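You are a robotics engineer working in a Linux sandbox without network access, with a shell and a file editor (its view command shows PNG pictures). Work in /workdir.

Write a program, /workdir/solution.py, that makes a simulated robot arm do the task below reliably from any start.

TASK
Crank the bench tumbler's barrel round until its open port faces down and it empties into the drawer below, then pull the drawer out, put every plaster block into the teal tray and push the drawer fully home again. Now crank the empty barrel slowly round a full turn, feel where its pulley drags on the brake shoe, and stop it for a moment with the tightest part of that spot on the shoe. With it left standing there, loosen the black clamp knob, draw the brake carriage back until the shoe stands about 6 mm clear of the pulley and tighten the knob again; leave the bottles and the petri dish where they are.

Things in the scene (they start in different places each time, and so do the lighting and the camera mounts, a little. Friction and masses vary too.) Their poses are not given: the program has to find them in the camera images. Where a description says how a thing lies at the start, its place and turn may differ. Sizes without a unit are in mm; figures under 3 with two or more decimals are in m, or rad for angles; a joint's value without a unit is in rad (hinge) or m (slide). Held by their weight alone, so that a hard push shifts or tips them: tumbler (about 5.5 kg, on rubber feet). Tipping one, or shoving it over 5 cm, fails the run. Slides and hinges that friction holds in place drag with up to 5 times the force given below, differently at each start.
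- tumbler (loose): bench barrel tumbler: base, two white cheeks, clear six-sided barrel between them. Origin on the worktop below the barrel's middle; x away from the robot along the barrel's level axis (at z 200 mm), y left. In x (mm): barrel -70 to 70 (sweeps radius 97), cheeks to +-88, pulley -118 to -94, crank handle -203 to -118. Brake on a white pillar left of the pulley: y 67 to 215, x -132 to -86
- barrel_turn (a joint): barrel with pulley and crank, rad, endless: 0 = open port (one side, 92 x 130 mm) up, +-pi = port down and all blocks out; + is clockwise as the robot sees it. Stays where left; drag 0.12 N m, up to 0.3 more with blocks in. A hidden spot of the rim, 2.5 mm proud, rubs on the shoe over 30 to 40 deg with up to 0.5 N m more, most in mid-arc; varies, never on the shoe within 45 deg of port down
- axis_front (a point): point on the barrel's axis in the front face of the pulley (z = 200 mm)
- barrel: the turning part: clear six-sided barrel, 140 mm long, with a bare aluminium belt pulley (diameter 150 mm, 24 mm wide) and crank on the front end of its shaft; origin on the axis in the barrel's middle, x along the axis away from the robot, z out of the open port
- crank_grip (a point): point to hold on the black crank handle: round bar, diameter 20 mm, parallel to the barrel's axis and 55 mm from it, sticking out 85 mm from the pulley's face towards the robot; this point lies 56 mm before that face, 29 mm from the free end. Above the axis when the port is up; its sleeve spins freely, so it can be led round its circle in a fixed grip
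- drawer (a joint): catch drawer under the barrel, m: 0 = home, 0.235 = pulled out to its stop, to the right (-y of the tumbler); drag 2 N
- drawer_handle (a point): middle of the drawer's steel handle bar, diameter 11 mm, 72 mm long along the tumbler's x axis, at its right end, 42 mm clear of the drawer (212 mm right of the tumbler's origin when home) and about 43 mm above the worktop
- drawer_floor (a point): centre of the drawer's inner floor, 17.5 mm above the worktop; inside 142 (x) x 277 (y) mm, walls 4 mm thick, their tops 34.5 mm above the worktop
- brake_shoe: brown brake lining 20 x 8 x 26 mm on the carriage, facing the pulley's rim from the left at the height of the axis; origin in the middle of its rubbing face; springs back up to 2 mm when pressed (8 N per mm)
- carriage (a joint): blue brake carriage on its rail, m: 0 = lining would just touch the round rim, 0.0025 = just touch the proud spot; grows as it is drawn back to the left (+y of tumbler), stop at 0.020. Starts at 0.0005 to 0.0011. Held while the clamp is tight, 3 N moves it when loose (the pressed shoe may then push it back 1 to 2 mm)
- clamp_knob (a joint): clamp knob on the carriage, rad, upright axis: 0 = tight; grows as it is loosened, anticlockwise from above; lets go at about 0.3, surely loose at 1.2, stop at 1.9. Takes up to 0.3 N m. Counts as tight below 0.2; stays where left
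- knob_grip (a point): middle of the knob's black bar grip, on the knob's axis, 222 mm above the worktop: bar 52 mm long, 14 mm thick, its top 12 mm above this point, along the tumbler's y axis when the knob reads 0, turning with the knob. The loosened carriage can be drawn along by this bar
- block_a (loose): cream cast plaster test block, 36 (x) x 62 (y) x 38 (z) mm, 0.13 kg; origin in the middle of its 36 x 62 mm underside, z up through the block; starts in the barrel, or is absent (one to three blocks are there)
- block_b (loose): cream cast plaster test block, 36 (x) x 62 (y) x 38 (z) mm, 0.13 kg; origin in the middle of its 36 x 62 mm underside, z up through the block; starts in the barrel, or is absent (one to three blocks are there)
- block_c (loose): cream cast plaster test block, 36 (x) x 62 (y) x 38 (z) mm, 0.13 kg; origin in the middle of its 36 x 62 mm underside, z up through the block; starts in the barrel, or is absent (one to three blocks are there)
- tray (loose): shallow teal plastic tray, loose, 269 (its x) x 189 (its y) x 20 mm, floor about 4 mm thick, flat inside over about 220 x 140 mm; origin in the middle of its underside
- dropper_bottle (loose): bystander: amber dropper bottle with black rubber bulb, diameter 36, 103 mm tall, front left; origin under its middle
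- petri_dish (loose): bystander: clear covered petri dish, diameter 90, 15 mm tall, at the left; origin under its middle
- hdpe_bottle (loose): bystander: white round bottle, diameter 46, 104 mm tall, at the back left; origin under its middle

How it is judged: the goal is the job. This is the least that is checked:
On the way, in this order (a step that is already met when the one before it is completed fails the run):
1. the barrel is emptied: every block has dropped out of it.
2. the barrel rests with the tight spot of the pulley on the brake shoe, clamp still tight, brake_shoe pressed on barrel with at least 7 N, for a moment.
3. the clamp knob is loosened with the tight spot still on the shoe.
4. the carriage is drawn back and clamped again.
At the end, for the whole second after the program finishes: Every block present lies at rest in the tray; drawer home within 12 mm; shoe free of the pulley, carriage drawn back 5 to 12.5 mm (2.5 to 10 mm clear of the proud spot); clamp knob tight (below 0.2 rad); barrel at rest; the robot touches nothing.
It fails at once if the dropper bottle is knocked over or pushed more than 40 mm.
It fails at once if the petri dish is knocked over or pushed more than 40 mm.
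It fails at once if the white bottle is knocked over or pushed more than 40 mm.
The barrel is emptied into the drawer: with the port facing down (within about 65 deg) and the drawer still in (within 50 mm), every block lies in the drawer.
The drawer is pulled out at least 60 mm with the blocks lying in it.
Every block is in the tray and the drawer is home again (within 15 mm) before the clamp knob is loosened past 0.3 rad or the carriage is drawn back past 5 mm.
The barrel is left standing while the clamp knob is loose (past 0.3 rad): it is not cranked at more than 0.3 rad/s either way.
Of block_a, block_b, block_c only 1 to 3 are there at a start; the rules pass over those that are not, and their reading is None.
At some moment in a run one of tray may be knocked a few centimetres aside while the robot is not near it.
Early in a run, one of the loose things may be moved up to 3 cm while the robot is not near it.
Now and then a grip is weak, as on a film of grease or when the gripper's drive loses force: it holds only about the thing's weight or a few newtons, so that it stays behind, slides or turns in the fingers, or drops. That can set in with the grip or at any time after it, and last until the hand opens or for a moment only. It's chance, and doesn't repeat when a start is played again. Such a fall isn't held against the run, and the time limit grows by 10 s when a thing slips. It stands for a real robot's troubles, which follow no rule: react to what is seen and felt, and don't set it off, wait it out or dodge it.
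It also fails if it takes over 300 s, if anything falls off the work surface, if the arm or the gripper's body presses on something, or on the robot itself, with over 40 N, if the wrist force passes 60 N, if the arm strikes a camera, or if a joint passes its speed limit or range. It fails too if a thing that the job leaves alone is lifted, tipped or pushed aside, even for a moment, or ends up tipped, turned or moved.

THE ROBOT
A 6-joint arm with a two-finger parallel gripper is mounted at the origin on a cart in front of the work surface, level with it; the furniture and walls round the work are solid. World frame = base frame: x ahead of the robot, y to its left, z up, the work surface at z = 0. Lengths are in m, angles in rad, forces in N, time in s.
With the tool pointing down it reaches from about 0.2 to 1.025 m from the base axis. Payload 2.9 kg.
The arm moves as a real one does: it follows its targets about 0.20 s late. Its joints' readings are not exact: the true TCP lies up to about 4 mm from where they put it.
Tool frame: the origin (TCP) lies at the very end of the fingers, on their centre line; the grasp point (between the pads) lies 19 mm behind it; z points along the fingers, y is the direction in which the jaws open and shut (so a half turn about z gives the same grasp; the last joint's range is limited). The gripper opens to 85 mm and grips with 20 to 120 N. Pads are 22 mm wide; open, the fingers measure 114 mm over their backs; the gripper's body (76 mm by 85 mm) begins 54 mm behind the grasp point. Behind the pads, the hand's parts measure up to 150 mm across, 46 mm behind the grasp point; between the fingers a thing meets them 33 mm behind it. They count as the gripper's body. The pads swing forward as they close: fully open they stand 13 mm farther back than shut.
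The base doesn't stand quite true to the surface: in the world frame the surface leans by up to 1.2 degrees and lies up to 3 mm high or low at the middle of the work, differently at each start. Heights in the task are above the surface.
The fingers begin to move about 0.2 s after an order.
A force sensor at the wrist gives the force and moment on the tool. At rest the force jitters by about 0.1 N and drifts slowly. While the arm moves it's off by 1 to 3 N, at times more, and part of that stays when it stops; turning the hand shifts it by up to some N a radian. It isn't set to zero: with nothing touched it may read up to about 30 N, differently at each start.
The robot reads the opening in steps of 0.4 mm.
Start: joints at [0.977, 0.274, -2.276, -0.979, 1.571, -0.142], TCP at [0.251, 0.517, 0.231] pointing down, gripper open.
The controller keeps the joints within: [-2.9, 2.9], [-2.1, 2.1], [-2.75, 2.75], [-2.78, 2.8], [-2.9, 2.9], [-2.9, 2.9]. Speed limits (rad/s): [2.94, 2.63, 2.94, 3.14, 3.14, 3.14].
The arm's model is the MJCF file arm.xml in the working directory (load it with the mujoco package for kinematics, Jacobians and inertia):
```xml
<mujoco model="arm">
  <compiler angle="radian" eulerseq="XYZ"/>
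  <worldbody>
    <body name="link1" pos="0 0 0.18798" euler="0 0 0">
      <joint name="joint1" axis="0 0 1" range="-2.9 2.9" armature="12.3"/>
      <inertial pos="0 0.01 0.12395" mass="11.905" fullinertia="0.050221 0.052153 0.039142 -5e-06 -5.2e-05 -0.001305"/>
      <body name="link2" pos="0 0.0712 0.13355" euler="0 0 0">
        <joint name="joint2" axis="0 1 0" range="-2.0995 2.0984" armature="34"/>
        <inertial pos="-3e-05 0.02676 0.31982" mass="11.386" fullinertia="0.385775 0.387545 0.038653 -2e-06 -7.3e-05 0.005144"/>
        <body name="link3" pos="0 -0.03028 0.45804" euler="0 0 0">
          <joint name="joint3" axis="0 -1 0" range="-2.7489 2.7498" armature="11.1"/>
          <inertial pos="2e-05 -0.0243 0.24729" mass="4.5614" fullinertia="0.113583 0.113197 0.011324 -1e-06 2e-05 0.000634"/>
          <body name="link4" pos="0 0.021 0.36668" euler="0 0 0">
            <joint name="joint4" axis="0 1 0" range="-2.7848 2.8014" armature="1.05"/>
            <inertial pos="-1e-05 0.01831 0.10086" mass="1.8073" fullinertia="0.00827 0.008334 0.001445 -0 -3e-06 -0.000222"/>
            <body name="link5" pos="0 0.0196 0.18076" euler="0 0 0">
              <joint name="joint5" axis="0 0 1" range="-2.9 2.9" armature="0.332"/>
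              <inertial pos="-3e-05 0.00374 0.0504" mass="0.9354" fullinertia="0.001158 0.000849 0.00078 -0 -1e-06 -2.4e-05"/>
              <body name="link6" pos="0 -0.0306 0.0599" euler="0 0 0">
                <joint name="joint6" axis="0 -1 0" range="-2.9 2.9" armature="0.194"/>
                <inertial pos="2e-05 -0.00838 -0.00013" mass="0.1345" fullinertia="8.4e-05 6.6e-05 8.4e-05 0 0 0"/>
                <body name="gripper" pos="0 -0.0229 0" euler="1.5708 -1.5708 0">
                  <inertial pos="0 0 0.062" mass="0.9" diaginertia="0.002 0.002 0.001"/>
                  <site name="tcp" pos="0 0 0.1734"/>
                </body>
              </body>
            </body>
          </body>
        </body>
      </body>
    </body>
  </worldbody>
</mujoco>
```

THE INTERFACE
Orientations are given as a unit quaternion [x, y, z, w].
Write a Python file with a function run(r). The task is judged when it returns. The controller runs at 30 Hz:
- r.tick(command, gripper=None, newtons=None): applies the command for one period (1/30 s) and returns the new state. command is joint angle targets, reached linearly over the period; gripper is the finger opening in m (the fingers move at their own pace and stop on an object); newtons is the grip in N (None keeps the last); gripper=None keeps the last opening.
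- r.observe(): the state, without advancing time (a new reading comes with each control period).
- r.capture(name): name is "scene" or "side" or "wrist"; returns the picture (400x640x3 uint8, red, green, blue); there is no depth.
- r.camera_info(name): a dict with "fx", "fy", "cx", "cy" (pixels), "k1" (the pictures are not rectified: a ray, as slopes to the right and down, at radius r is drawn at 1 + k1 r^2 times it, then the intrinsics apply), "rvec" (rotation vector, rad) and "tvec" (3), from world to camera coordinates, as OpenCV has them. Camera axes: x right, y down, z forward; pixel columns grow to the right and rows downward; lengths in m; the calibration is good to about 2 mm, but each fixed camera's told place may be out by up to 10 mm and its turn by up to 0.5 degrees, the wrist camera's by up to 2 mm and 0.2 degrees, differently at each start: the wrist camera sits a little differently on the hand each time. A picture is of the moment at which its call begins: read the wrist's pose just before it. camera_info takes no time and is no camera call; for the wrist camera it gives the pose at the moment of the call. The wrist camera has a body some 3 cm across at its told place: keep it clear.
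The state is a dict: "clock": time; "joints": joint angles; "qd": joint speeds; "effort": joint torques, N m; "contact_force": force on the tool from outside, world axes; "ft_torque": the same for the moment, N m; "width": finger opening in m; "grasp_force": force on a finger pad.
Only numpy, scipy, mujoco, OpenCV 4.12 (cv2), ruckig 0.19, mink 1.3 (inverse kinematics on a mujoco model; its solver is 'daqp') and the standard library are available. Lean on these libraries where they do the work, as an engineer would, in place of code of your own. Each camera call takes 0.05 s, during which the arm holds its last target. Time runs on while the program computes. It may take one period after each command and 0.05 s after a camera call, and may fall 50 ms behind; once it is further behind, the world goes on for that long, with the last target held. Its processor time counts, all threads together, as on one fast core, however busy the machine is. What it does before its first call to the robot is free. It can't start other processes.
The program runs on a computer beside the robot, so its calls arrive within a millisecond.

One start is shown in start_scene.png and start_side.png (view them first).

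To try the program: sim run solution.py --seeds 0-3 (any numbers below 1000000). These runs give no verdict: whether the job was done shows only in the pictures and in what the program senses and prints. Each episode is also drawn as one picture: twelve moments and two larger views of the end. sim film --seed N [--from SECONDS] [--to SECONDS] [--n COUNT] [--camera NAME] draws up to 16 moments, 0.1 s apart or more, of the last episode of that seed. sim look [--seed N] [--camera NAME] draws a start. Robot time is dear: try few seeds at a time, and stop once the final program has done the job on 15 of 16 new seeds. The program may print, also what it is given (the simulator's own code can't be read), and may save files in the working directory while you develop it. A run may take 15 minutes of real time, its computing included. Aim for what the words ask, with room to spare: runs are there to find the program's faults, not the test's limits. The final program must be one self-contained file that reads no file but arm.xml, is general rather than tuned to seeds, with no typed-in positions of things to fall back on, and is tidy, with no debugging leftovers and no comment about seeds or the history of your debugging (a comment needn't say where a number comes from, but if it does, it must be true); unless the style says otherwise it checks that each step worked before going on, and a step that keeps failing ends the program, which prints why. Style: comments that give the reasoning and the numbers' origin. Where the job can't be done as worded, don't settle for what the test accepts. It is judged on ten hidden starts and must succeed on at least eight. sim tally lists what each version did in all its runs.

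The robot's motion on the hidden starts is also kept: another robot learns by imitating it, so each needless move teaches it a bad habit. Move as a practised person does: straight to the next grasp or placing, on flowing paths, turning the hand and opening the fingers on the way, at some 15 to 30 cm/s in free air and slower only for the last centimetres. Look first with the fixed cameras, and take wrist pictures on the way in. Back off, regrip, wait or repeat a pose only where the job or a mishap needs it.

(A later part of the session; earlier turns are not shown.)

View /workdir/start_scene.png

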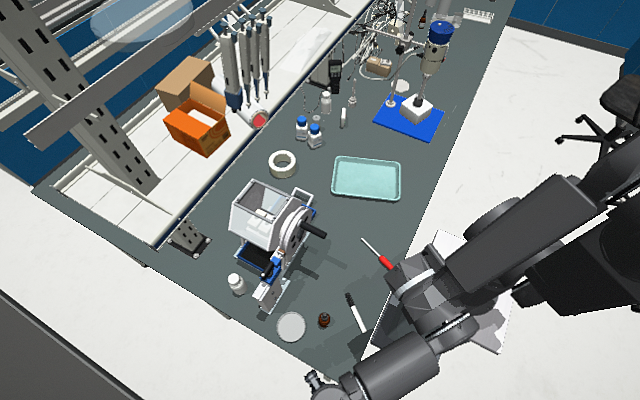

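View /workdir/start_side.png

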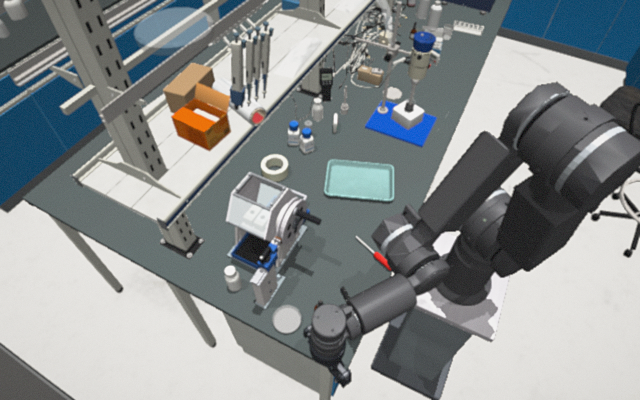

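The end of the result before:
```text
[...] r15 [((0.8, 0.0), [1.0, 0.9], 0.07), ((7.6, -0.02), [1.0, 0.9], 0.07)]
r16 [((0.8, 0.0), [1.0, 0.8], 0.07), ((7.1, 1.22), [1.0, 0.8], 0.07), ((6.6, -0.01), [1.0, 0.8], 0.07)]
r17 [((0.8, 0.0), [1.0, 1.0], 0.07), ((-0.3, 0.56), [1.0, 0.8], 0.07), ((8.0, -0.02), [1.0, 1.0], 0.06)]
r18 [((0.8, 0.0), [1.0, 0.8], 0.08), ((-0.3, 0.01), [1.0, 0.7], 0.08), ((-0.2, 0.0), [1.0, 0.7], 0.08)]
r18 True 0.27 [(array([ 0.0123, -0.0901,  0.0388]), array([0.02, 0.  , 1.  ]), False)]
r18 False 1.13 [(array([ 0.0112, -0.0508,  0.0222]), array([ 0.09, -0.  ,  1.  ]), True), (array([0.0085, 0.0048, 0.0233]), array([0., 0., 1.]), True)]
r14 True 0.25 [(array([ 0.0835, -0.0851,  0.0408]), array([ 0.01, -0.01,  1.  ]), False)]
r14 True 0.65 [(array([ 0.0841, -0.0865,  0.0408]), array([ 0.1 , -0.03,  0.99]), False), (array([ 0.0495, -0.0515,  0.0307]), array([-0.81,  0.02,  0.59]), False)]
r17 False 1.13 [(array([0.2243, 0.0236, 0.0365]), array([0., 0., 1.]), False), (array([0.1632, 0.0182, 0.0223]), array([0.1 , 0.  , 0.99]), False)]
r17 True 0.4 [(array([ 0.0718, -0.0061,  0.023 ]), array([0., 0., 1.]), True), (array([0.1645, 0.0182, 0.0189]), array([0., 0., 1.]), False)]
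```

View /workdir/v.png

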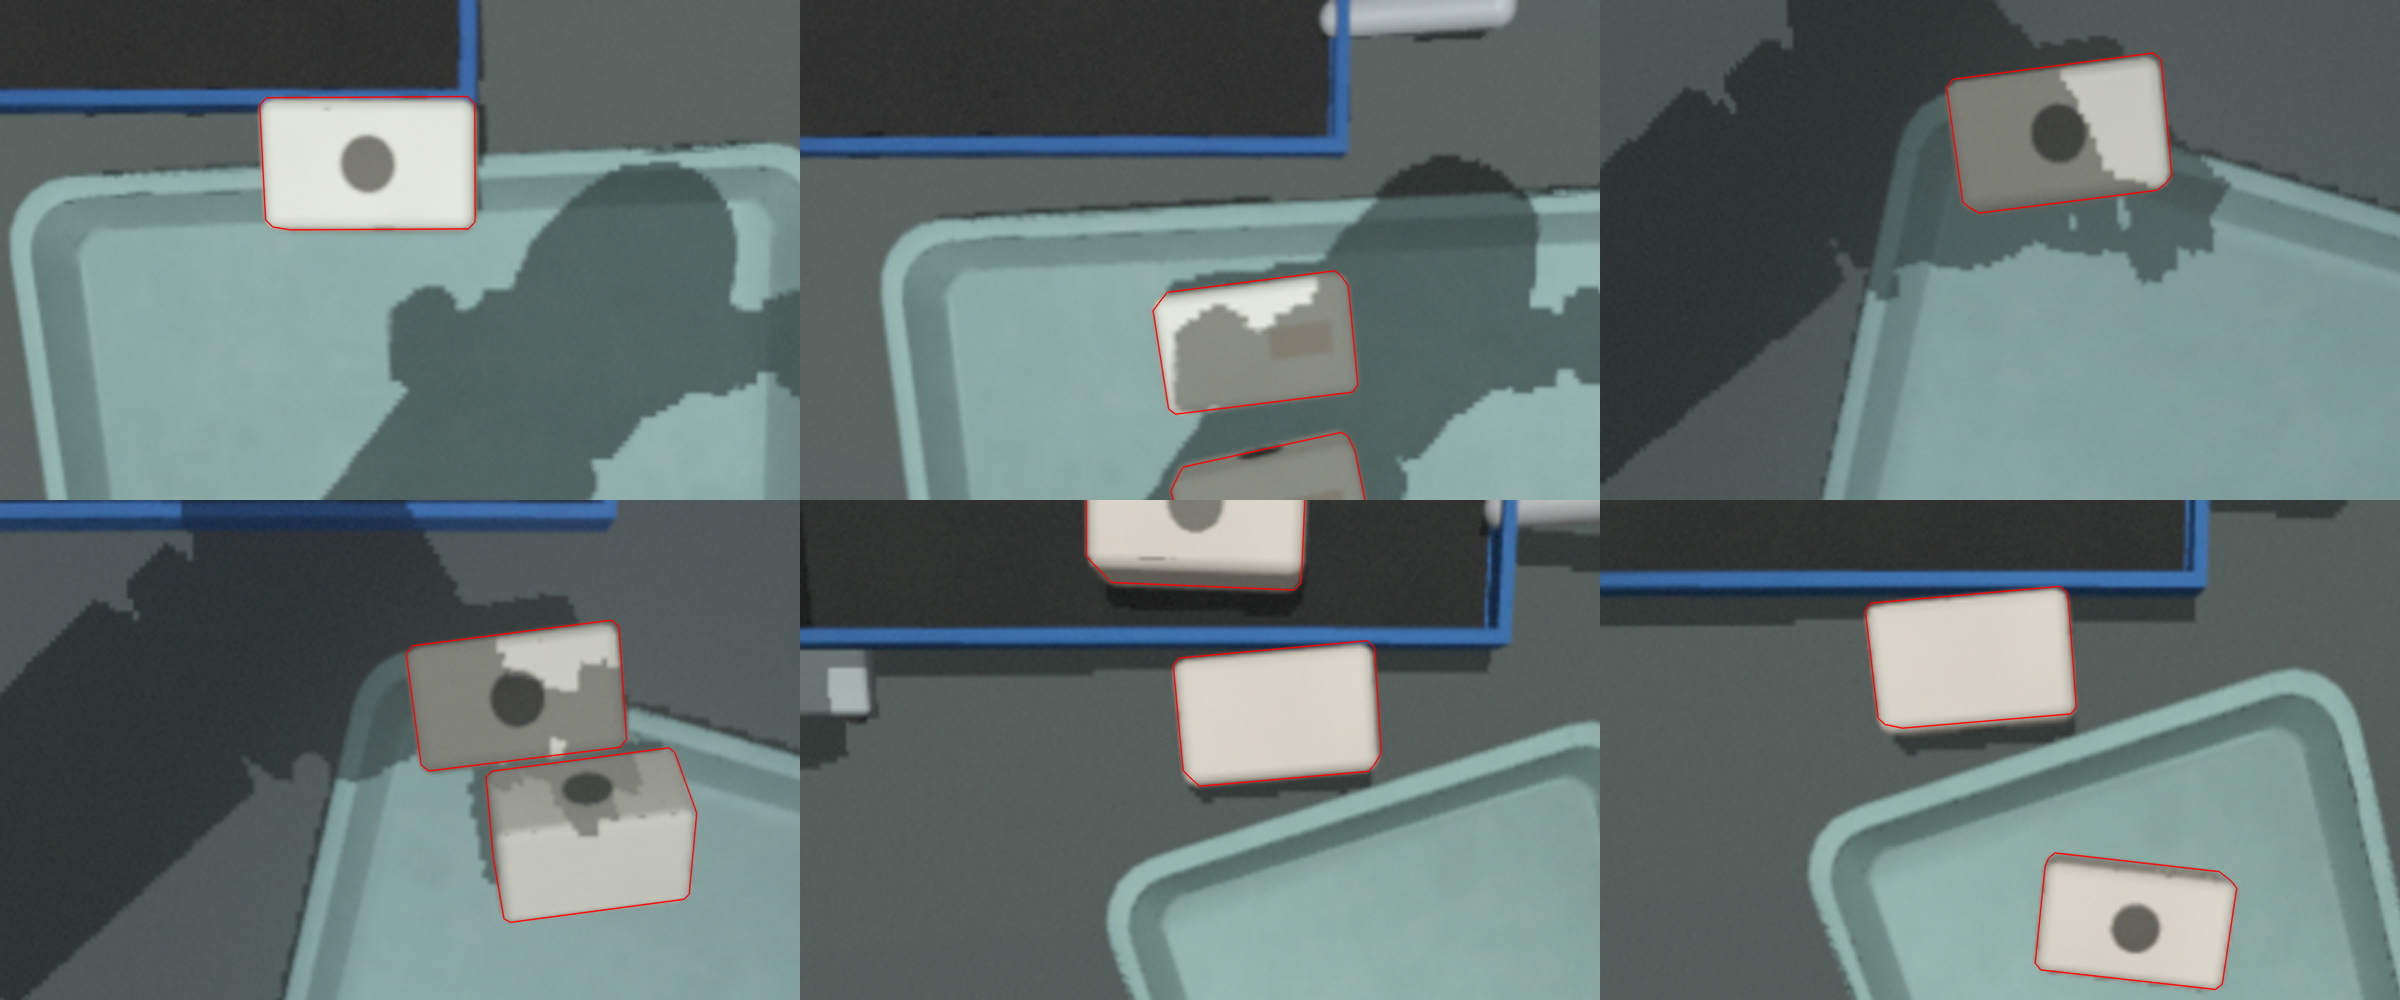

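```bash
cd /workdir && cat src/p6.py
```

```text

# --------------------------------------------------------------------------------------------------- job

TRIES = 4
# Pointing straight down, the arm cannot fold tightly enough to lead the crank round.  With the wrist
# flipped and the hand leaning 35 degrees towards the pulley it can, and the camera faces the pulley.
CRANK_TILT = np.radians(35)
# Each part is approached by a standoff, where the wrist picture is taken, and a point just clear of it.
CRANK_STANDOFF, CRANK_NEAR = np.array([-0.03, 0, 0.11]), np.array([-0.015, 0, 0.055])
HANDLE_STANDOFF, HANDLE_NEAR = np.array([-0.015, 0, 0.11]), np.array([-0.004, 0, 0.05])
KNOB_STANDOFF, KNOB_NEAR = np.array([0, 0.04, 0.085]), np.array([0, 0.01, 0.04])  # the rail's end is in sight
# The wrist flips with the hand pointing to the right, so between crank and drawer it must clear the barrel's top.
BOW_OVER_BARREL = np.array([-0.05, -0.09, 0.24])
CARRIAGE_GOAL = 0.0085  # the proud spot's 2.5 mm and 6 mm of clearance
# The blocks land some 50 mm towards the drawer's handle, and an open hand needs them 185 mm from the barrel's axis.
LEAST_PULL, CLEAR_OF_BARREL = 0.15, 0.185
KNOB_LOOSE = 1.4  # surely loose from 1.2, stop at 1.9
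# For each part, the opening that it reads in the grip (the pads sink in by about 1 mm) and the force to grip with.
CRANK_GRIP, HANDLE_GRIP, KNOB_GRIP = (0.019, 45), (0.010, 30), (0.013, 90)


def find_tight_spot(angles, drags):
    """The middle of the arc of raised drag, the plain drag and what the spot adds (N at the handle), or None."""
    grid = np.arange(angles[0] + 0.25, angles[-1] - 0.25, np.radians(0.5))
    drag = gaussian_filter1d(np.interp(grid, np.maximum.accumulate(angles), drags), 4)
    # The arc is at most 0.7 rad long; only one that was passed whole counts.
    peak = np.where((grid > angles[0] + 0.7) & (grid < angles[-1] - 0.7), drag, -np.inf).argmax()
    around = np.abs(grid - grid[peak])
    plain = np.median(drag[(around > 0.42) & (around < 0.9)])
    extra = drag[peak] - plain
    # The flanks are steep, so they fix the middle better than the flat top does.
    low = np.flatnonzero(drag < plain + extra / 2)
    if extra < 3 or not low[0] < peak < low[-1]:
        return None
    begin, end = grid[low[low < peak][-1]], grid[low[low > peak][0]]
    return ((begin + end) / 2, plain, extra) if 0.2 < end - begin < 0.7 else None


class Job:
    def __init__(self, robot):
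        self.arm = Arm(robot)
        views = [self.arm.look("scene"), self.arm.look("side")]
        self.tumbler = locate_tumbler(views)
        self.tray = locate_tray(views)
        self.angle = 0.0  # the barrel's turn
        self.measured = False  # whether the wrist camera has fixed the tumbler's frame yet
        self.sinking = None  # how fast the hand was sinking then; None once that has served
        self.nudged = 0.0  # how far the falling blocks have knocked the drawer out
        self.home = self.drawer = None  # the drawer's frame when home, and now
        self.placed = []  # the blocks in the tray, in the tray's frame
        self.sure = True  # whether the blocks last found explain all the plaster that was seen

    def run(self):
        self.empty_barrel()
        self.move_blocks(self.open_drawer())
        self.close_drawer()
        self.bring_spot_to_shoe()
        self.set_brake()
        print("done")

    # Taking, holding and leaving a part

    def head_for(self, standoff, near, bow=(0, 0, 0)):
        """Queue the way in; its last, slow stretch gives the time to take a picture and measure it."""
        self.arm.move(standoff, overlap=0.45, bow=self.tumbler.R @ bow)
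        self.arm.move(near, 0.1, overlap=0.4)

    def read(self, measure, what):
        """Measure from a wrist picture taken on the way, or failing that from one taken at rest."""
        for _ in range(3):
            result = measure(self.arm.look())
            if result is not None:
                return result
            self.arm.halt()
            self.arm.shift(0.025 * Z)
            self.arm.run()
            self.arm.wait(0.2)
        raise Failure(f"the wrist camera cannot make out {what}")

    def take(self, grip, *free):
        """Run down the queued last stretch and close the fingers; returns whether they hold the part."""
        self.arm.run(until=0.5)
        self.arm.tare()
        return self.arm.run_guarded(10, 0.05) and self.close_on(grip, *free)

    def close_on(self, grip, *free):
        """Close the fingers, giving way along `free`; a grip that is in place but feels weak is taken once more."""
        arm = self.arm
        width, newtons = grip
        for again in (False, True):
            if again:
                print("the grip feels weak")
                self.let_go(width + 0.016)
            arm.jaws(0.0, newtons)
            arm.wait(0.15)  # the fingers have not begun to move yet
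            if arm.state["grasp_force"] < 1:
                arm.tare()
            for _ in range(24):
                if free:
                    arm.give(*free)
                arm.tick()
                if arm.state["grasp_force"] > 0.8 * newtons:
                    break
            arm.wait(0.07)
            if self.holds(grip) or abs(arm.width - width) > 0.004:
                break
        return self.holds(grip)

    def holds(self, grip):
        width, newtons = grip
        return abs(self.arm.width - width) < 0.004 and self.arm.state["grasp_force"] > 0.5 * newtons

    def let_go(self, opening):
        """Open the fingers, and wait until they are off the part."""
        arm = self.arm
        off = min(arm.width + 0.006, 0.084)
        arm.jaws(min(max(opening, off + 0.002), 0.085))
        for _ in range(20):
            arm.tick()
            if arm.width > off:
                break

    def work(self, grip, free, watch=lambda: False):
        """Follow the queued legs with a part in hand, giving way along `free`; returns whether the grip held.

        watch is called every period and ends the move by returning True.
        """
        arm = self.arm
        while arm.time_left > 0 and not watch():
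            arm.give(*free)
            arm.tick()
            if not self.holds(grip) or np.linalg.norm(arm.force) > 40:
                arm.stop()
                return False
        arm.stop()
        return True

    # The crank

    def crank_posture(self, offset=(0, 0, 0)):
        R = self.tumbler.R @ hand(np.pi, CRANK_TILT)
        grip = self.tumbler(CRANK_AXIS + CRANK_RADIUS * spoke(self.angle) + offset)
        return self.arm.solve(grip + GRASP_DEPTH * R[:, 2], R, flipped=True)

    def see_front(self, view):
        """Take the tumbler's frame, the barrel's turn and the drawer's travel from a picture, if it shows them.

        The tumbler's height is fixed, so its seeming change between a picture taken sinking and the first one
        taken rising gives the shutter's lag.
        """
        arm = self.arm
        seen = measure_front(view, self.tumbler, not self.measured, arm.pace)
        if seen is None:
            return None
        frame, angle, self.nudged = seen
        if not self.measured:
            self.sinking = -view.velocity[2]
        elif self.sinking is not None and view.velocity[2] + self.sinking > 0.15:
            more = (frame.origin - self.tumbler.origin)[2] / (view.velocity[2] + self.sinking)
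            more = np.clip(arm.shutter_lag + more, 0, 0.03) - arm.shutter_lag
            arm.shutter_lag += more
            frame, self.sinking = Frame(frame.p - np.r_[more * view.velocity, 0, 0, 0]), None
            print(f'lag {arm.shutter_lag:.4f}')
        self.tumbler, self.angle = frame, self.angle + wrap(angle - self.angle)
        return frame

    def take_crank(self, bow):
        arm = self.arm
        for _ in range(TRIES):
            arm.jaws(0.045 if self.measured else 0.06)
            # The handle hides the least of the pulley from high up, and the lower it stands the more so.
            higher = 0.012 * (1 - np.cos(self.angle)) * Z
            self.head_for(self.crank_posture(CRANK_STANDOFF + higher), self.crank_posture(CRANK_NEAR), bow)
            arm.run(until=0.6 + 10 * higher[2])
            self.read(self.see_front, "the pulley")
            arm.move(self.crank_posture(CRANK_NEAR), overlap=1)
            if not self.measured:  # a second, closer look, in case the tumbler has just been moved
                self.see_front(arm.look())
                self.measured = True
            arm.move(self.crank_posture(), NEAR_SPEED, overlap=0.3)
            if self.take(CRANK_GRIP, self.tumbler.R[:, 1]):
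                return
            print("missed the crank")
            self.leave_crank()
            bow = (0, 0, 0)
        raise Failure("cannot get hold of the crank")

    def crank(self, to, speed):
        """Lead the handle round to an angle; returns the angles passed and the drags, or None on a slip.

        The circle's centre gives way to the radial and axial forces.  If it has to go far, the handle has
        slid in the pads, and the angles can no longer be trusted.
        """
        arm, T = self.arm, self.tumbler.R
        R, start, way = arm.forward(arm.q)[1], self.angle, np.sign(to - self.angle)
        ramp = Ramp(abs(to - start), speed, 1.2, 5)
        centre = first_centre = arm.base[:3] - CRANK_RADIUS * T @ spoke(start)
        t, rate, felt = 0.0, 1.0, []
        while t < ramp.duration + 0.2:
            t += rate * DT
            self.angle = start + way * ramp(t)
            out = unit((arm.tcp - centre) @ T * [0, 1, 1])
            centre = centre + arm.give(T @ out, T[:, 0])
            arm.base = arm.solve(centre + CRANK_RADIUS * T @ spoke(self.angle), R, q=arm.q)
            felt.append((self.angle + wrap(np.arctan2(-out[1], out[2]) - self.angle),
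                         -way * arm.force @ T @ np.cross(X, out)))
            arm.tick()
            note('crank',*felt[-1],arm.force@T@out,arm.force@T[:,0],*(centre-first_centre)@T)
            # Slow down while the side force is high, to let the centre catch up.
            side = np.hypot(arm.force @ T @ out, arm.force @ T[:, 0])
            rate += 0.3 * (np.clip(2 - side / 18, 0.2, 1) - rate)
            if (not self.holds(CRANK_GRIP) or np.linalg.norm(arm.force) > 45
                    or np.linalg.norm(centre - first_centre) > 0.008):
                print("the crank slipped in the grip or is stuck", arm.width, arm.state['grasp_force'], arm.force, centre-first_centre)
                return None
        return np.array(felt).T

    def leave_crank(self, rise=0.1):
        self.let_go(0.04)
        self.arm.shift(self.tumbler.R @ [CRANK_STANDOFF[0], 0, rise])

    def barrel_stands_at(self, angle, within):
        """Check the barrel's turn as the hand rises from the crank on the queued way; if it is not so, stop there."""
        arm = self.arm
        clear = max(0.27, 0.26 + CRANK_RADIUS * np.cos(self.angle))  # the pulley is in sight above the fingertips
        while self.tumbler.local(arm.tcp)[2] < clear and arm.time_left > 0:
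            arm.tick()
        if self.see_front(arm.look()) is None:
            arm.halt()
            arm.move(self.crank_posture(CRANK_STANDOFF + 0.03 * Z))
            arm.run()
            self.read(self.see_front, "the pulley")
        print(f"barrel stands at {self.angle:.3f}, wanted {angle:.3f}")
        if abs(wrap(self.angle - angle)) > within:
            print("the barrel does not stand where the hand left it")
            arm.halt()
            return False
        return True

    def empty_barrel(self):
        """Crank clockwise: the blocks then slide out towards the drawer's handle, the end that comes out first."""
        def onwards():
            self.head_for(self.handle_posture(self.tumbler, HANDLE_STANDOFF),
                          self.handle_posture(self.tumbler, HANDLE_NEAR), BOW_OVER_BARREL)

        for _ in range(TRIES):
            self.take_crank((0, 0, 0))
            turned = self.crank(np.pi, 0.8) is not None
            self.leave_crank()
            if turned:
                onwards()
                if self.barrel_stands_at(np.pi, 0.2):
                    if self.arm.time_left == 0:
                        onwards()
                    return
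        raise Failure("cannot crank the port round to face down")

    def bring_spot_to_shoe(self):
        def onwards():
            self.head_for(self.knob_posture(self.tumbler, CARRIAGE_START, 0, KNOB_STANDOFF),
                          self.knob_posture(self.tumbler, CARRIAGE_START, 0, KNOB_NEAR), (-0.02, 0, 0.035))

        for attempt in range(TRIES):
            self.take_crank(BOW_OVER_BARREL if attempt == 0 else (0, 0, 0))
            if not self.stop_on_spot():
                self.leave_crank()
                continue
            # The way to the knob leads over the pulley's top, wherever the handle stands.
            self.leave_crank(0.135 - CRANK_RADIUS * np.cos(self.angle))
            onwards()
            if self.barrel_stands_at(self.angle, 0.09):
                if self.arm.time_left == 0:
                    self.arm.shift(max(0.32 - self.arm.goal[2], 0) * Z)
                    onwards()
                return
        raise Failure("cannot stop the barrel with its tight spot on the shoe")

    def stop_on_spot(self):
        """Feel round a full turn, go to the tight spot the shorter way, and check by the drag that it is on the shoe."""
        # The spot never rubs near port down, so a turn from there passes it whole; any other needs an overlap.
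        overlap = 0 if abs(wrap(self.angle - np.pi)) < 0.3 else 1.4
        felt = self.crank(self.angle + 2 * np.pi + overlap, 0.7)
        if felt is None:
            return False
        spot = find_tight_spot(*felt)
        if spot is None:
            print("felt no clear tight spot")
            return False
        middle, plain, extra = spot
        # The fingers flex, so the barrel trails the hand by 0.02 rad; turning back, that counts twice.
        way = wrap(middle - self.angle)
        felt = self.crank(self.angle + way - 0.04 * (way < 0), 0.7)
        if felt is None:
            return False
        angles, drags = felt
        to_go = np.abs(angles - angles[-1])
        if to_go[0] > 0.6:  # the sensor's offset counts the other way when turning back
            plain = np.median(drags[(to_go > 0.4) & (to_go < min(0.7, to_go[0] - 0.05))])
        arrival = np.median(drags[to_go < 0.06]) - plain
        print(f"the tight spot, at {np.degrees(wrap(middle)):.0f} deg, adds {extra:.1f} N; {arrival:.1f} N on stopping")
        self.arm.wait(0.3)
        return arrival > 0.75 * extra  # the drag follows the shoe's pressure, which is at least 11 N at the top

    # The drawer

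    def handle_posture(self, drawer, offset=(0, 0, 0)):
        # The fingertips reach 14 mm below the bar's middle, which keeps them above the tray's rim.
        return self.arm.solve(drawer(DRAWER_HANDLE - 0.014 * Z + offset), drawer.R @ hand(0))
< truncated lines 309-437 >
...   + [block.distance(points) for block in self.blocks_in_tray()], axis=0)

    def drawer_places(self):
        return self.drawer(list(itertools.product(np.arange(-0.06, 0.061, 0.005), np.arange(-0.15, 0.101, 0.005),
                                                  [DRAWER_FLOOR_Z])))

    def places_round(self, point):
        """Spots on whatever lies within 14 cm of a point, short of the tumbler and of the clutter behind the drawer."""
        near = np.arange(-0.14, 0.141, 0.005)
        spots = self.ground(point + np.array(list(itertools.product(near, near, [0]))))
        t, d = self.home.local(spots), self.drawer.local(spots)
        in_drawer = box_distance(d, (-0.075, -0.167, -1), (0.075, 0.118, 1)) < 0
        in_tray = np.all(np.abs(self.tray.local(spots)[:, :2]) < TRAY_HALF, axis=1)
        spots += np.where(in_drawer, DRAWER_FLOOR_Z, in_tray * TRAY_FLOOR_Z)[:, None] * Z
        return spots[np.where(in_drawer, t[:, 1] < -0.11, (t[:, 1] < -0.16) & (t[:, 0] < 0.02))]

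    def survey_drawer(self):
        """Rise over the open drawer and find the blocks in it, from two pictures taken on the way."""
        arm = self.arm
        arm.jaws(0.082)
        above = self.drawer([-0.04, min(-0.07, self.travel - 0.22), 0.15])
        arm.move(arm.solve(above, self.drawer.R @ hand(0)), 0.16, overlap=0.4)
        arm.run(until=0.55)
        views = [arm.look()]
        arm.run(until=0.05)
        views.append(arm.look())
        if self.see_drawer(views[1]) is None:
            self.read(self.see_drawer, "the drawer")
        if self.travel > self.free_travel():  # the drawer may have pushed the tray along
            self.see_tray(views, wide=True)
        blocks, self.sure = find_blocks(views, self.drawer_places(), arm.pace)
        return blocks

    def survey_round(self, point, known):
        """After a mishap, look again at all that lies round a point; returns the blocks outside the tray."""
        arm = self.arm
        arm.jaws(0.085)
        over = unit(point * [1, 1, 0]) * max(np.hypot(*point[:2]), NEAREST_REACH + 0.04)
        over = self.home(np.minimum(self.home.local(over) * [1, 1, 0], [1, -0.24, 1]))  # clear of the barrel
        arm.shift(max(0.14 - arm.goal[2], 0) * Z)
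        views = []
        for side in (-0.08, 0):
            arm.move(arm.solve(over + [0, side, 0.25], self.home.R @ hand(0)), overlap=0.4)
            arm.run()
            arm.wait(0.1)
            views.append(arm.look())
        self.see_tray(views, wide=True)
        self.see_drawer(views[1])
        seen, self.sure = find_blocks(views, self.places_round(point), arm.pace)
        seen = [fit_fallen_block(views, block, arm.pace) for block in seen]

        def elsewhere(blocks):
            return [block for block in blocks if np.abs(block.centre - point)[:2].max() > 0.12
                    and all(other.distance(block.centre) > 0 for other in seen)]

        blocks, self.placed = seen + elsewhere(known + self.blocks_in_tray()), []
        for block in filter(self.in_tray, blocks):
            self.note_placed(block)
        print('survey',[(self.drawer.local(b.centre),b.R[2],self.in_tray(b)) for b in blocks])
        return [block for block in blocks if not self.in_tray(block)]

    def over(self, position, R, height):
        """The posture that lies back along the fingers from this pose, at a height above the bench."""
        return self.arm.solve(position - R[:, 2] * max(height - self.home.local(position)[2], 0.04) / -R[2, 2], R)

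    def pick(self, grip):
        """Come down on the block and grip it; returns whether it is held."""
        arm = self.arm
        tight = grip.room < 0.004 or not self.sure  # a fingertip that lands on a block at 25 mm/s gives about 30 N
        arm.jaws(grip.opening)
        arm.move(arm.solve(grip.position - 0.044 * grip.R[:, 2], grip.R), 0.2, overlap=0.45)
        arm.move(arm.solve(grip.position, grip.R), 0.025 if tight else NEAR_SPEED, overlap=0.1 if tight else 0.3)
        arm.run(until=1.6 if tight else 0.5)
        arm.tare()
        return arm.run_guarded(7, 0.05) and self.close_on((grip.size - 0.001, BLOCK_NEWTONS))

    def carry(self, grip, others):
        """Lift the block, carry it to the tray and set it down; returns it as placed, or None if it fell."""
        arm = self.arm

        def still_held(until):
            while arm.time_left > until and arm.width > grip.size - 0.008:
                arm.tick()
            return arm.width > grip.size - 0.008

        # It goes low, so as not to fall far if it slips: 25 mm over the drawer's handle and the other blocks.
        tops = [self.home.local(block(Block.CORNERS))[:, 2].max() for block in others + self.blocks_in_tray()]
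        bottom = self.home.local(grip.block(Block.CORNERS))[:, 2].min()
        height = self.home.local(grip.position)[2] + max(max(tops + [0.049]) + 0.025 - bottom, 0.03)
        arm.move(self.over(grip.position, grip.R, height), 0.2)
        held, up = grip.held, self.tray.R[:, 2]

        def landing():
            """The hand's position when the block, as it sits in the fingers, touches down on the spot."""
            return spot + np.abs(up @ R @ held.R) @ Block.HALF * up - R @ held.centre

        for _ in range(TRIES):
            spot, R = plan_placing(grip, self.tray, self.blocks_in_tray(), self.fixtures, arm.pace)
            arm.move(self.over(landing(), R, height), overlap=0.38)
            arm.move(arm.solve(landing() + 0.032 * Z, R), 0.12, overlap=0.35)
            if not still_held(0.25):
                return None
            # A last look from close by, at the tray and at the block in the fingers.
            view, before = arm.look(), self.tray
            seen = measure_held(view, held, arm.pace)
            if seen is not None:
                view.clear[Block(view.hand[0] + view.hand[1] @ seen.centre, view.hand[1] @ seen.R).silhouette(view)] = 0
            if self.see_tray([view], wide=True) is None:
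                print("the tray is not where it was")
                arm.move(self.over(landing(), R, 0.2))
                arm.run()
                self.read(lambda view: self.see_tray([view], wide=True), "the tray")
                continue
            moved = self.tray(before.local(spot)) - spot
            print('tray moved',self.tray.p-before.p)
            if np.linalg.norm(moved) < 0.03 and abs(self.tray.p[5] - before.p[5]) < 0.12:
                spot = spot + moved
                break
            arm.shift(max(height - self.home.local(arm.goal[:3])[2], 0) * Z, overlap=0.2)
        else:
            raise Failure("cannot bring a block over the tray")
        print('held',seen and (seen.centre-held.centre,cv2.Rodrigues(seen.R@held.R.T)[0].ravel()))
        lowest = landing()[2]
        held = seen or Block(held.centre + 0.015 * Z, held.R)
        if np.linalg.norm(held(Block.CORNERS) - grip.held(Block.CORNERS), axis=1).max() > 0.007:
            print("the block has shifted in the fingers")
        if seen is not None:
            lowest = landing()[2]
            if abs(seen.centre[1]) < 0.003:  # the jaws centre the block, so the rest is the camera's error
                arm.camera_error += 0.7 * seen.centre[1]
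        # The floor is hard and its height is known to 2 mm, so the block is let go that far above it.
        # Should it touch all the same, 12 mm/s keeps the force to about 30 N.
        arm.move(arm.solve(landing() + 0.006 * Z, R), 0.07, overlap=0.3)
        arm.move(arm.solve(np.r_[landing()[:2], min(lowest, landing()[2]) + 0.002], R), 0.012, overlap=0.18)
        if not still_held(arm.time_left - 0.15):
            return None
        arm.tare()
        arm.run_guarded(5, 0)
        if not still_held(0):
            return None
        self.let_go(grip.size + 0.014)
        arm.move(self.over(landing(), R, max(height, 0.11)))
        lie = levelling(R @ held.R, up) @ R @ held.R
        return Block(spot + np.abs(up @ lie) @ Block.HALF * up, lie)

    def lies_in_tray(self, block):
        """Check on a block just put down, as the hand rises from it, and note its place."""
        arm = self.arm
        while (arm.tcp - block.centre)[2] < 0.055 and arm.time_left > 0:
            arm.tick()
        view = arm.look()
        seen, mark = fit_block([view], block, False, arm.pace)
        self.see_tray([view])
        print(f'placed {mark:.2f}', self.tray.local(seen.centre), seen.centre - block.centre)
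        if mark > 0.5 and self.in_tray(seen):
            self.note_placed(seen)
        return mark > 0.5 and self.in_tray(seen)

    def move_blocks(self, blocks):
        arm = self.arm
        print(f"{len(blocks)} block(s) in the drawer")
        if not blocks:
            raise Failure("no block has come out of the barrel")
        count, counted, put_down = len(blocks) if self.sure else 1, self.sure, None
        for _ in range(4 + 2 * TRIES):
            # Set off for the next block, or for the drawer's handle, before checking on the last one.
            grip = plan_grip(blocks, self.obstacles, arm.goal[5], arm.pace) if blocks else None
            far = grip is None or np.linalg.norm((arm.goal[:3] - grip.position)[:2]) > 0.08 or put_down is not None
            if grip is None:
                self.head_for(self.handle_posture(self.drawer, HANDLE_STANDOFF),
                              self.handle_posture(self.drawer, HANDLE_NEAR))
            elif far:
                self.head_for(self.over(grip.position, grip.R, 0.125), self.over(grip.position, grip.R, 0.09))
            last, put_down = put_down, None
            if last is not None and not self.lies_in_tray(last):
                print("a block does not lie as it was put")
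                arm.halt()
                blocks = self.survey_round(last.centre, blocks)
                continue
            arm.jaws(0.04 if grip is None else grip.opening)
            if far:
                arm.run(until=0.55)
            if grip is None:
                view = arm.look()
                self.see_drawer(view)
                if len(self.placed) >= count and counted and not find_blocks([view], self.drawer_places(), arm.pace)[0]:
                    return
                arm.halt()
                arm.shift(0.04 * Z)
                blocks = self.survey_drawer()
                if not blocks and len(self.placed) < count:
                    blocks = self.survey_round((self.drawer(-0.08 * Y) + self.tray.origin) / 2, [])
                    if not blocks and len(self.placed) < count:
                        raise Failure("a block is lost")
                counted = self.sure or not blocks
            else:
                blocks, put_down = self.move_block(grip, [b for b in blocks if b is not grip.block], far)
        raise Failure("cannot get every block into the tray")

    def move_block(self, grip, others, look_first):
        """Try to move a block to the tray; returns the blocks left outside it, and this one if it was put down."""
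        arm, block = self.arm, grip.block
        if look_first:
            seen, mark = fit_block([arm.look()], block, block.flat, arm.pace)
            print(f'refit {mark:.2f}', seen.centre - block.centre)
            if mark < 0.35 or np.linalg.norm(seen.centre - block.centre) > 0.012:
                print("a block has shifted")
                arm.halt()
                return self.survey_round(block.centre, others), None
            moved = seen.R @ block.R.T
            grip.block, grip.R = seen, moved @ grip.R
            grip.position = seen.centre + moved @ (grip.position - block.centre)
        print(f'grip size {grip.size:.3f} room {grip.room:.4f} head {heading_of(grip.R):.2f}', self.drawer.local(grip.block.centre), grip.block.R[2])
        if not self.pick(grip):
            print("missed a block")
            self.let_go(grip.opening)
            arm.move(self.over(grip.position, grip.R, 0.12))
            return self.survey_round(block.centre, others), None
        put_down = self.carry(grip, others)
        if put_down is None:
            print("a block slipped from the fingers")
            where = arm.tcp
            arm.halt()
            return self.survey_round(where, others), None
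        return others, put_down

    # The brake

    def knob_posture(self, frame, travel, knob, offset=(0, 0, 0)):
        # The fingertips stay 4 mm above the carriage's post; the camera is on the barrel's side, well above it.
        return self.arm.solve(frame(KNOB + travel * Y - 0.0045 * Z + offset), frame.R @ hand(knob - np.pi / 2))

    def work_knob(self, frame, knob, pull):
        """With the knob in hand: if there is a pull to make, loosen and pull; then tighten. Returns whether it held."""
        arm, back = self.arm, frame.R[:, 1]
        drawn = arm.tcp + pull * back
        tight = arm.goal + np.r_[pull * back, 0, 0, -knob - 0.02]  # a little past the stop, for the fingers' flex
        if pull:
            arm.move(arm.goal + [0, 0, 0, 0, 0, KNOB_LOOSE - knob], 0.22)
            arm.move(arm.goal + np.r_[pull * back, 0, 0, 0], 0.018, overlap=0.15)
        pulled = arm.now + arm.time_left + 0.2
        arm.move(tight, 0.22, overlap=0.1)

        def keep_up():
            """The carriage's drag holds the arm back by up to 2 mm; make that up before the clamp bites."""
            if pull and arm.now > pulled and arm.time_left > 0.35:
                arm.base[:3] += 0.08 * ((drawn - arm.tcp) @ back) * back

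        held = self.work(KNOB_GRIP, (frame.R[:, 0], frame.R[:, 2]), keep_up)
        arm.wait(0.15)
        return held

    def set_brake(self):
        arm = self.arm
        frame, travel, knob = self.tumbler, CARRIAGE_START, 0.0
        arm.run(until=0.55)
        for attempt in range(TRIES + 1):
            frame, travel, knob = self.read(
                lambda view: measure_brake(view, frame, travel, knob, attempt > 0, arm.pace), "the clamp knob")
            print(f"the carriage is at {1000 * travel:.1f} mm, the knob at {knob:.2f} rad")
            drawn_back = abs(travel - CARRIAGE_GOAL) < 0.002
            if drawn_back and knob < 0.1:
                return
            if attempt == TRIES:
                raise Failure("cannot set and clamp the brake carriage")
            arm.move(self.knob_posture(frame, travel, knob, 0.03 * Z), 0.2, overlap=0.5)
            arm.move(self.knob_posture(frame, travel, knob), 0.06, overlap=0.25)
            held = self.take(KNOB_GRIP, frame.R @ turn(knob * Z) @ X)
            if held:
                held = self.work_knob(frame, knob, 0 if drawn_back and knob < 0.3 else CARRIAGE_GOAL - travel)
            if not held:
                print("the knob was missed or has slipped")
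            self.let_go(0.04)
            arm.shift(0.035 * Z, 0.2)
            arm.move(self.knob_posture(frame, CARRIAGE_START, 0, KNOB_STANDOFF), 0.2, overlap=0.35)
            arm.run()
            arm.wait(0.2)


def run(r):
    try:
        Job(r).run()
    except Failure as failure:
        print(f"giving up: {failure}")
```

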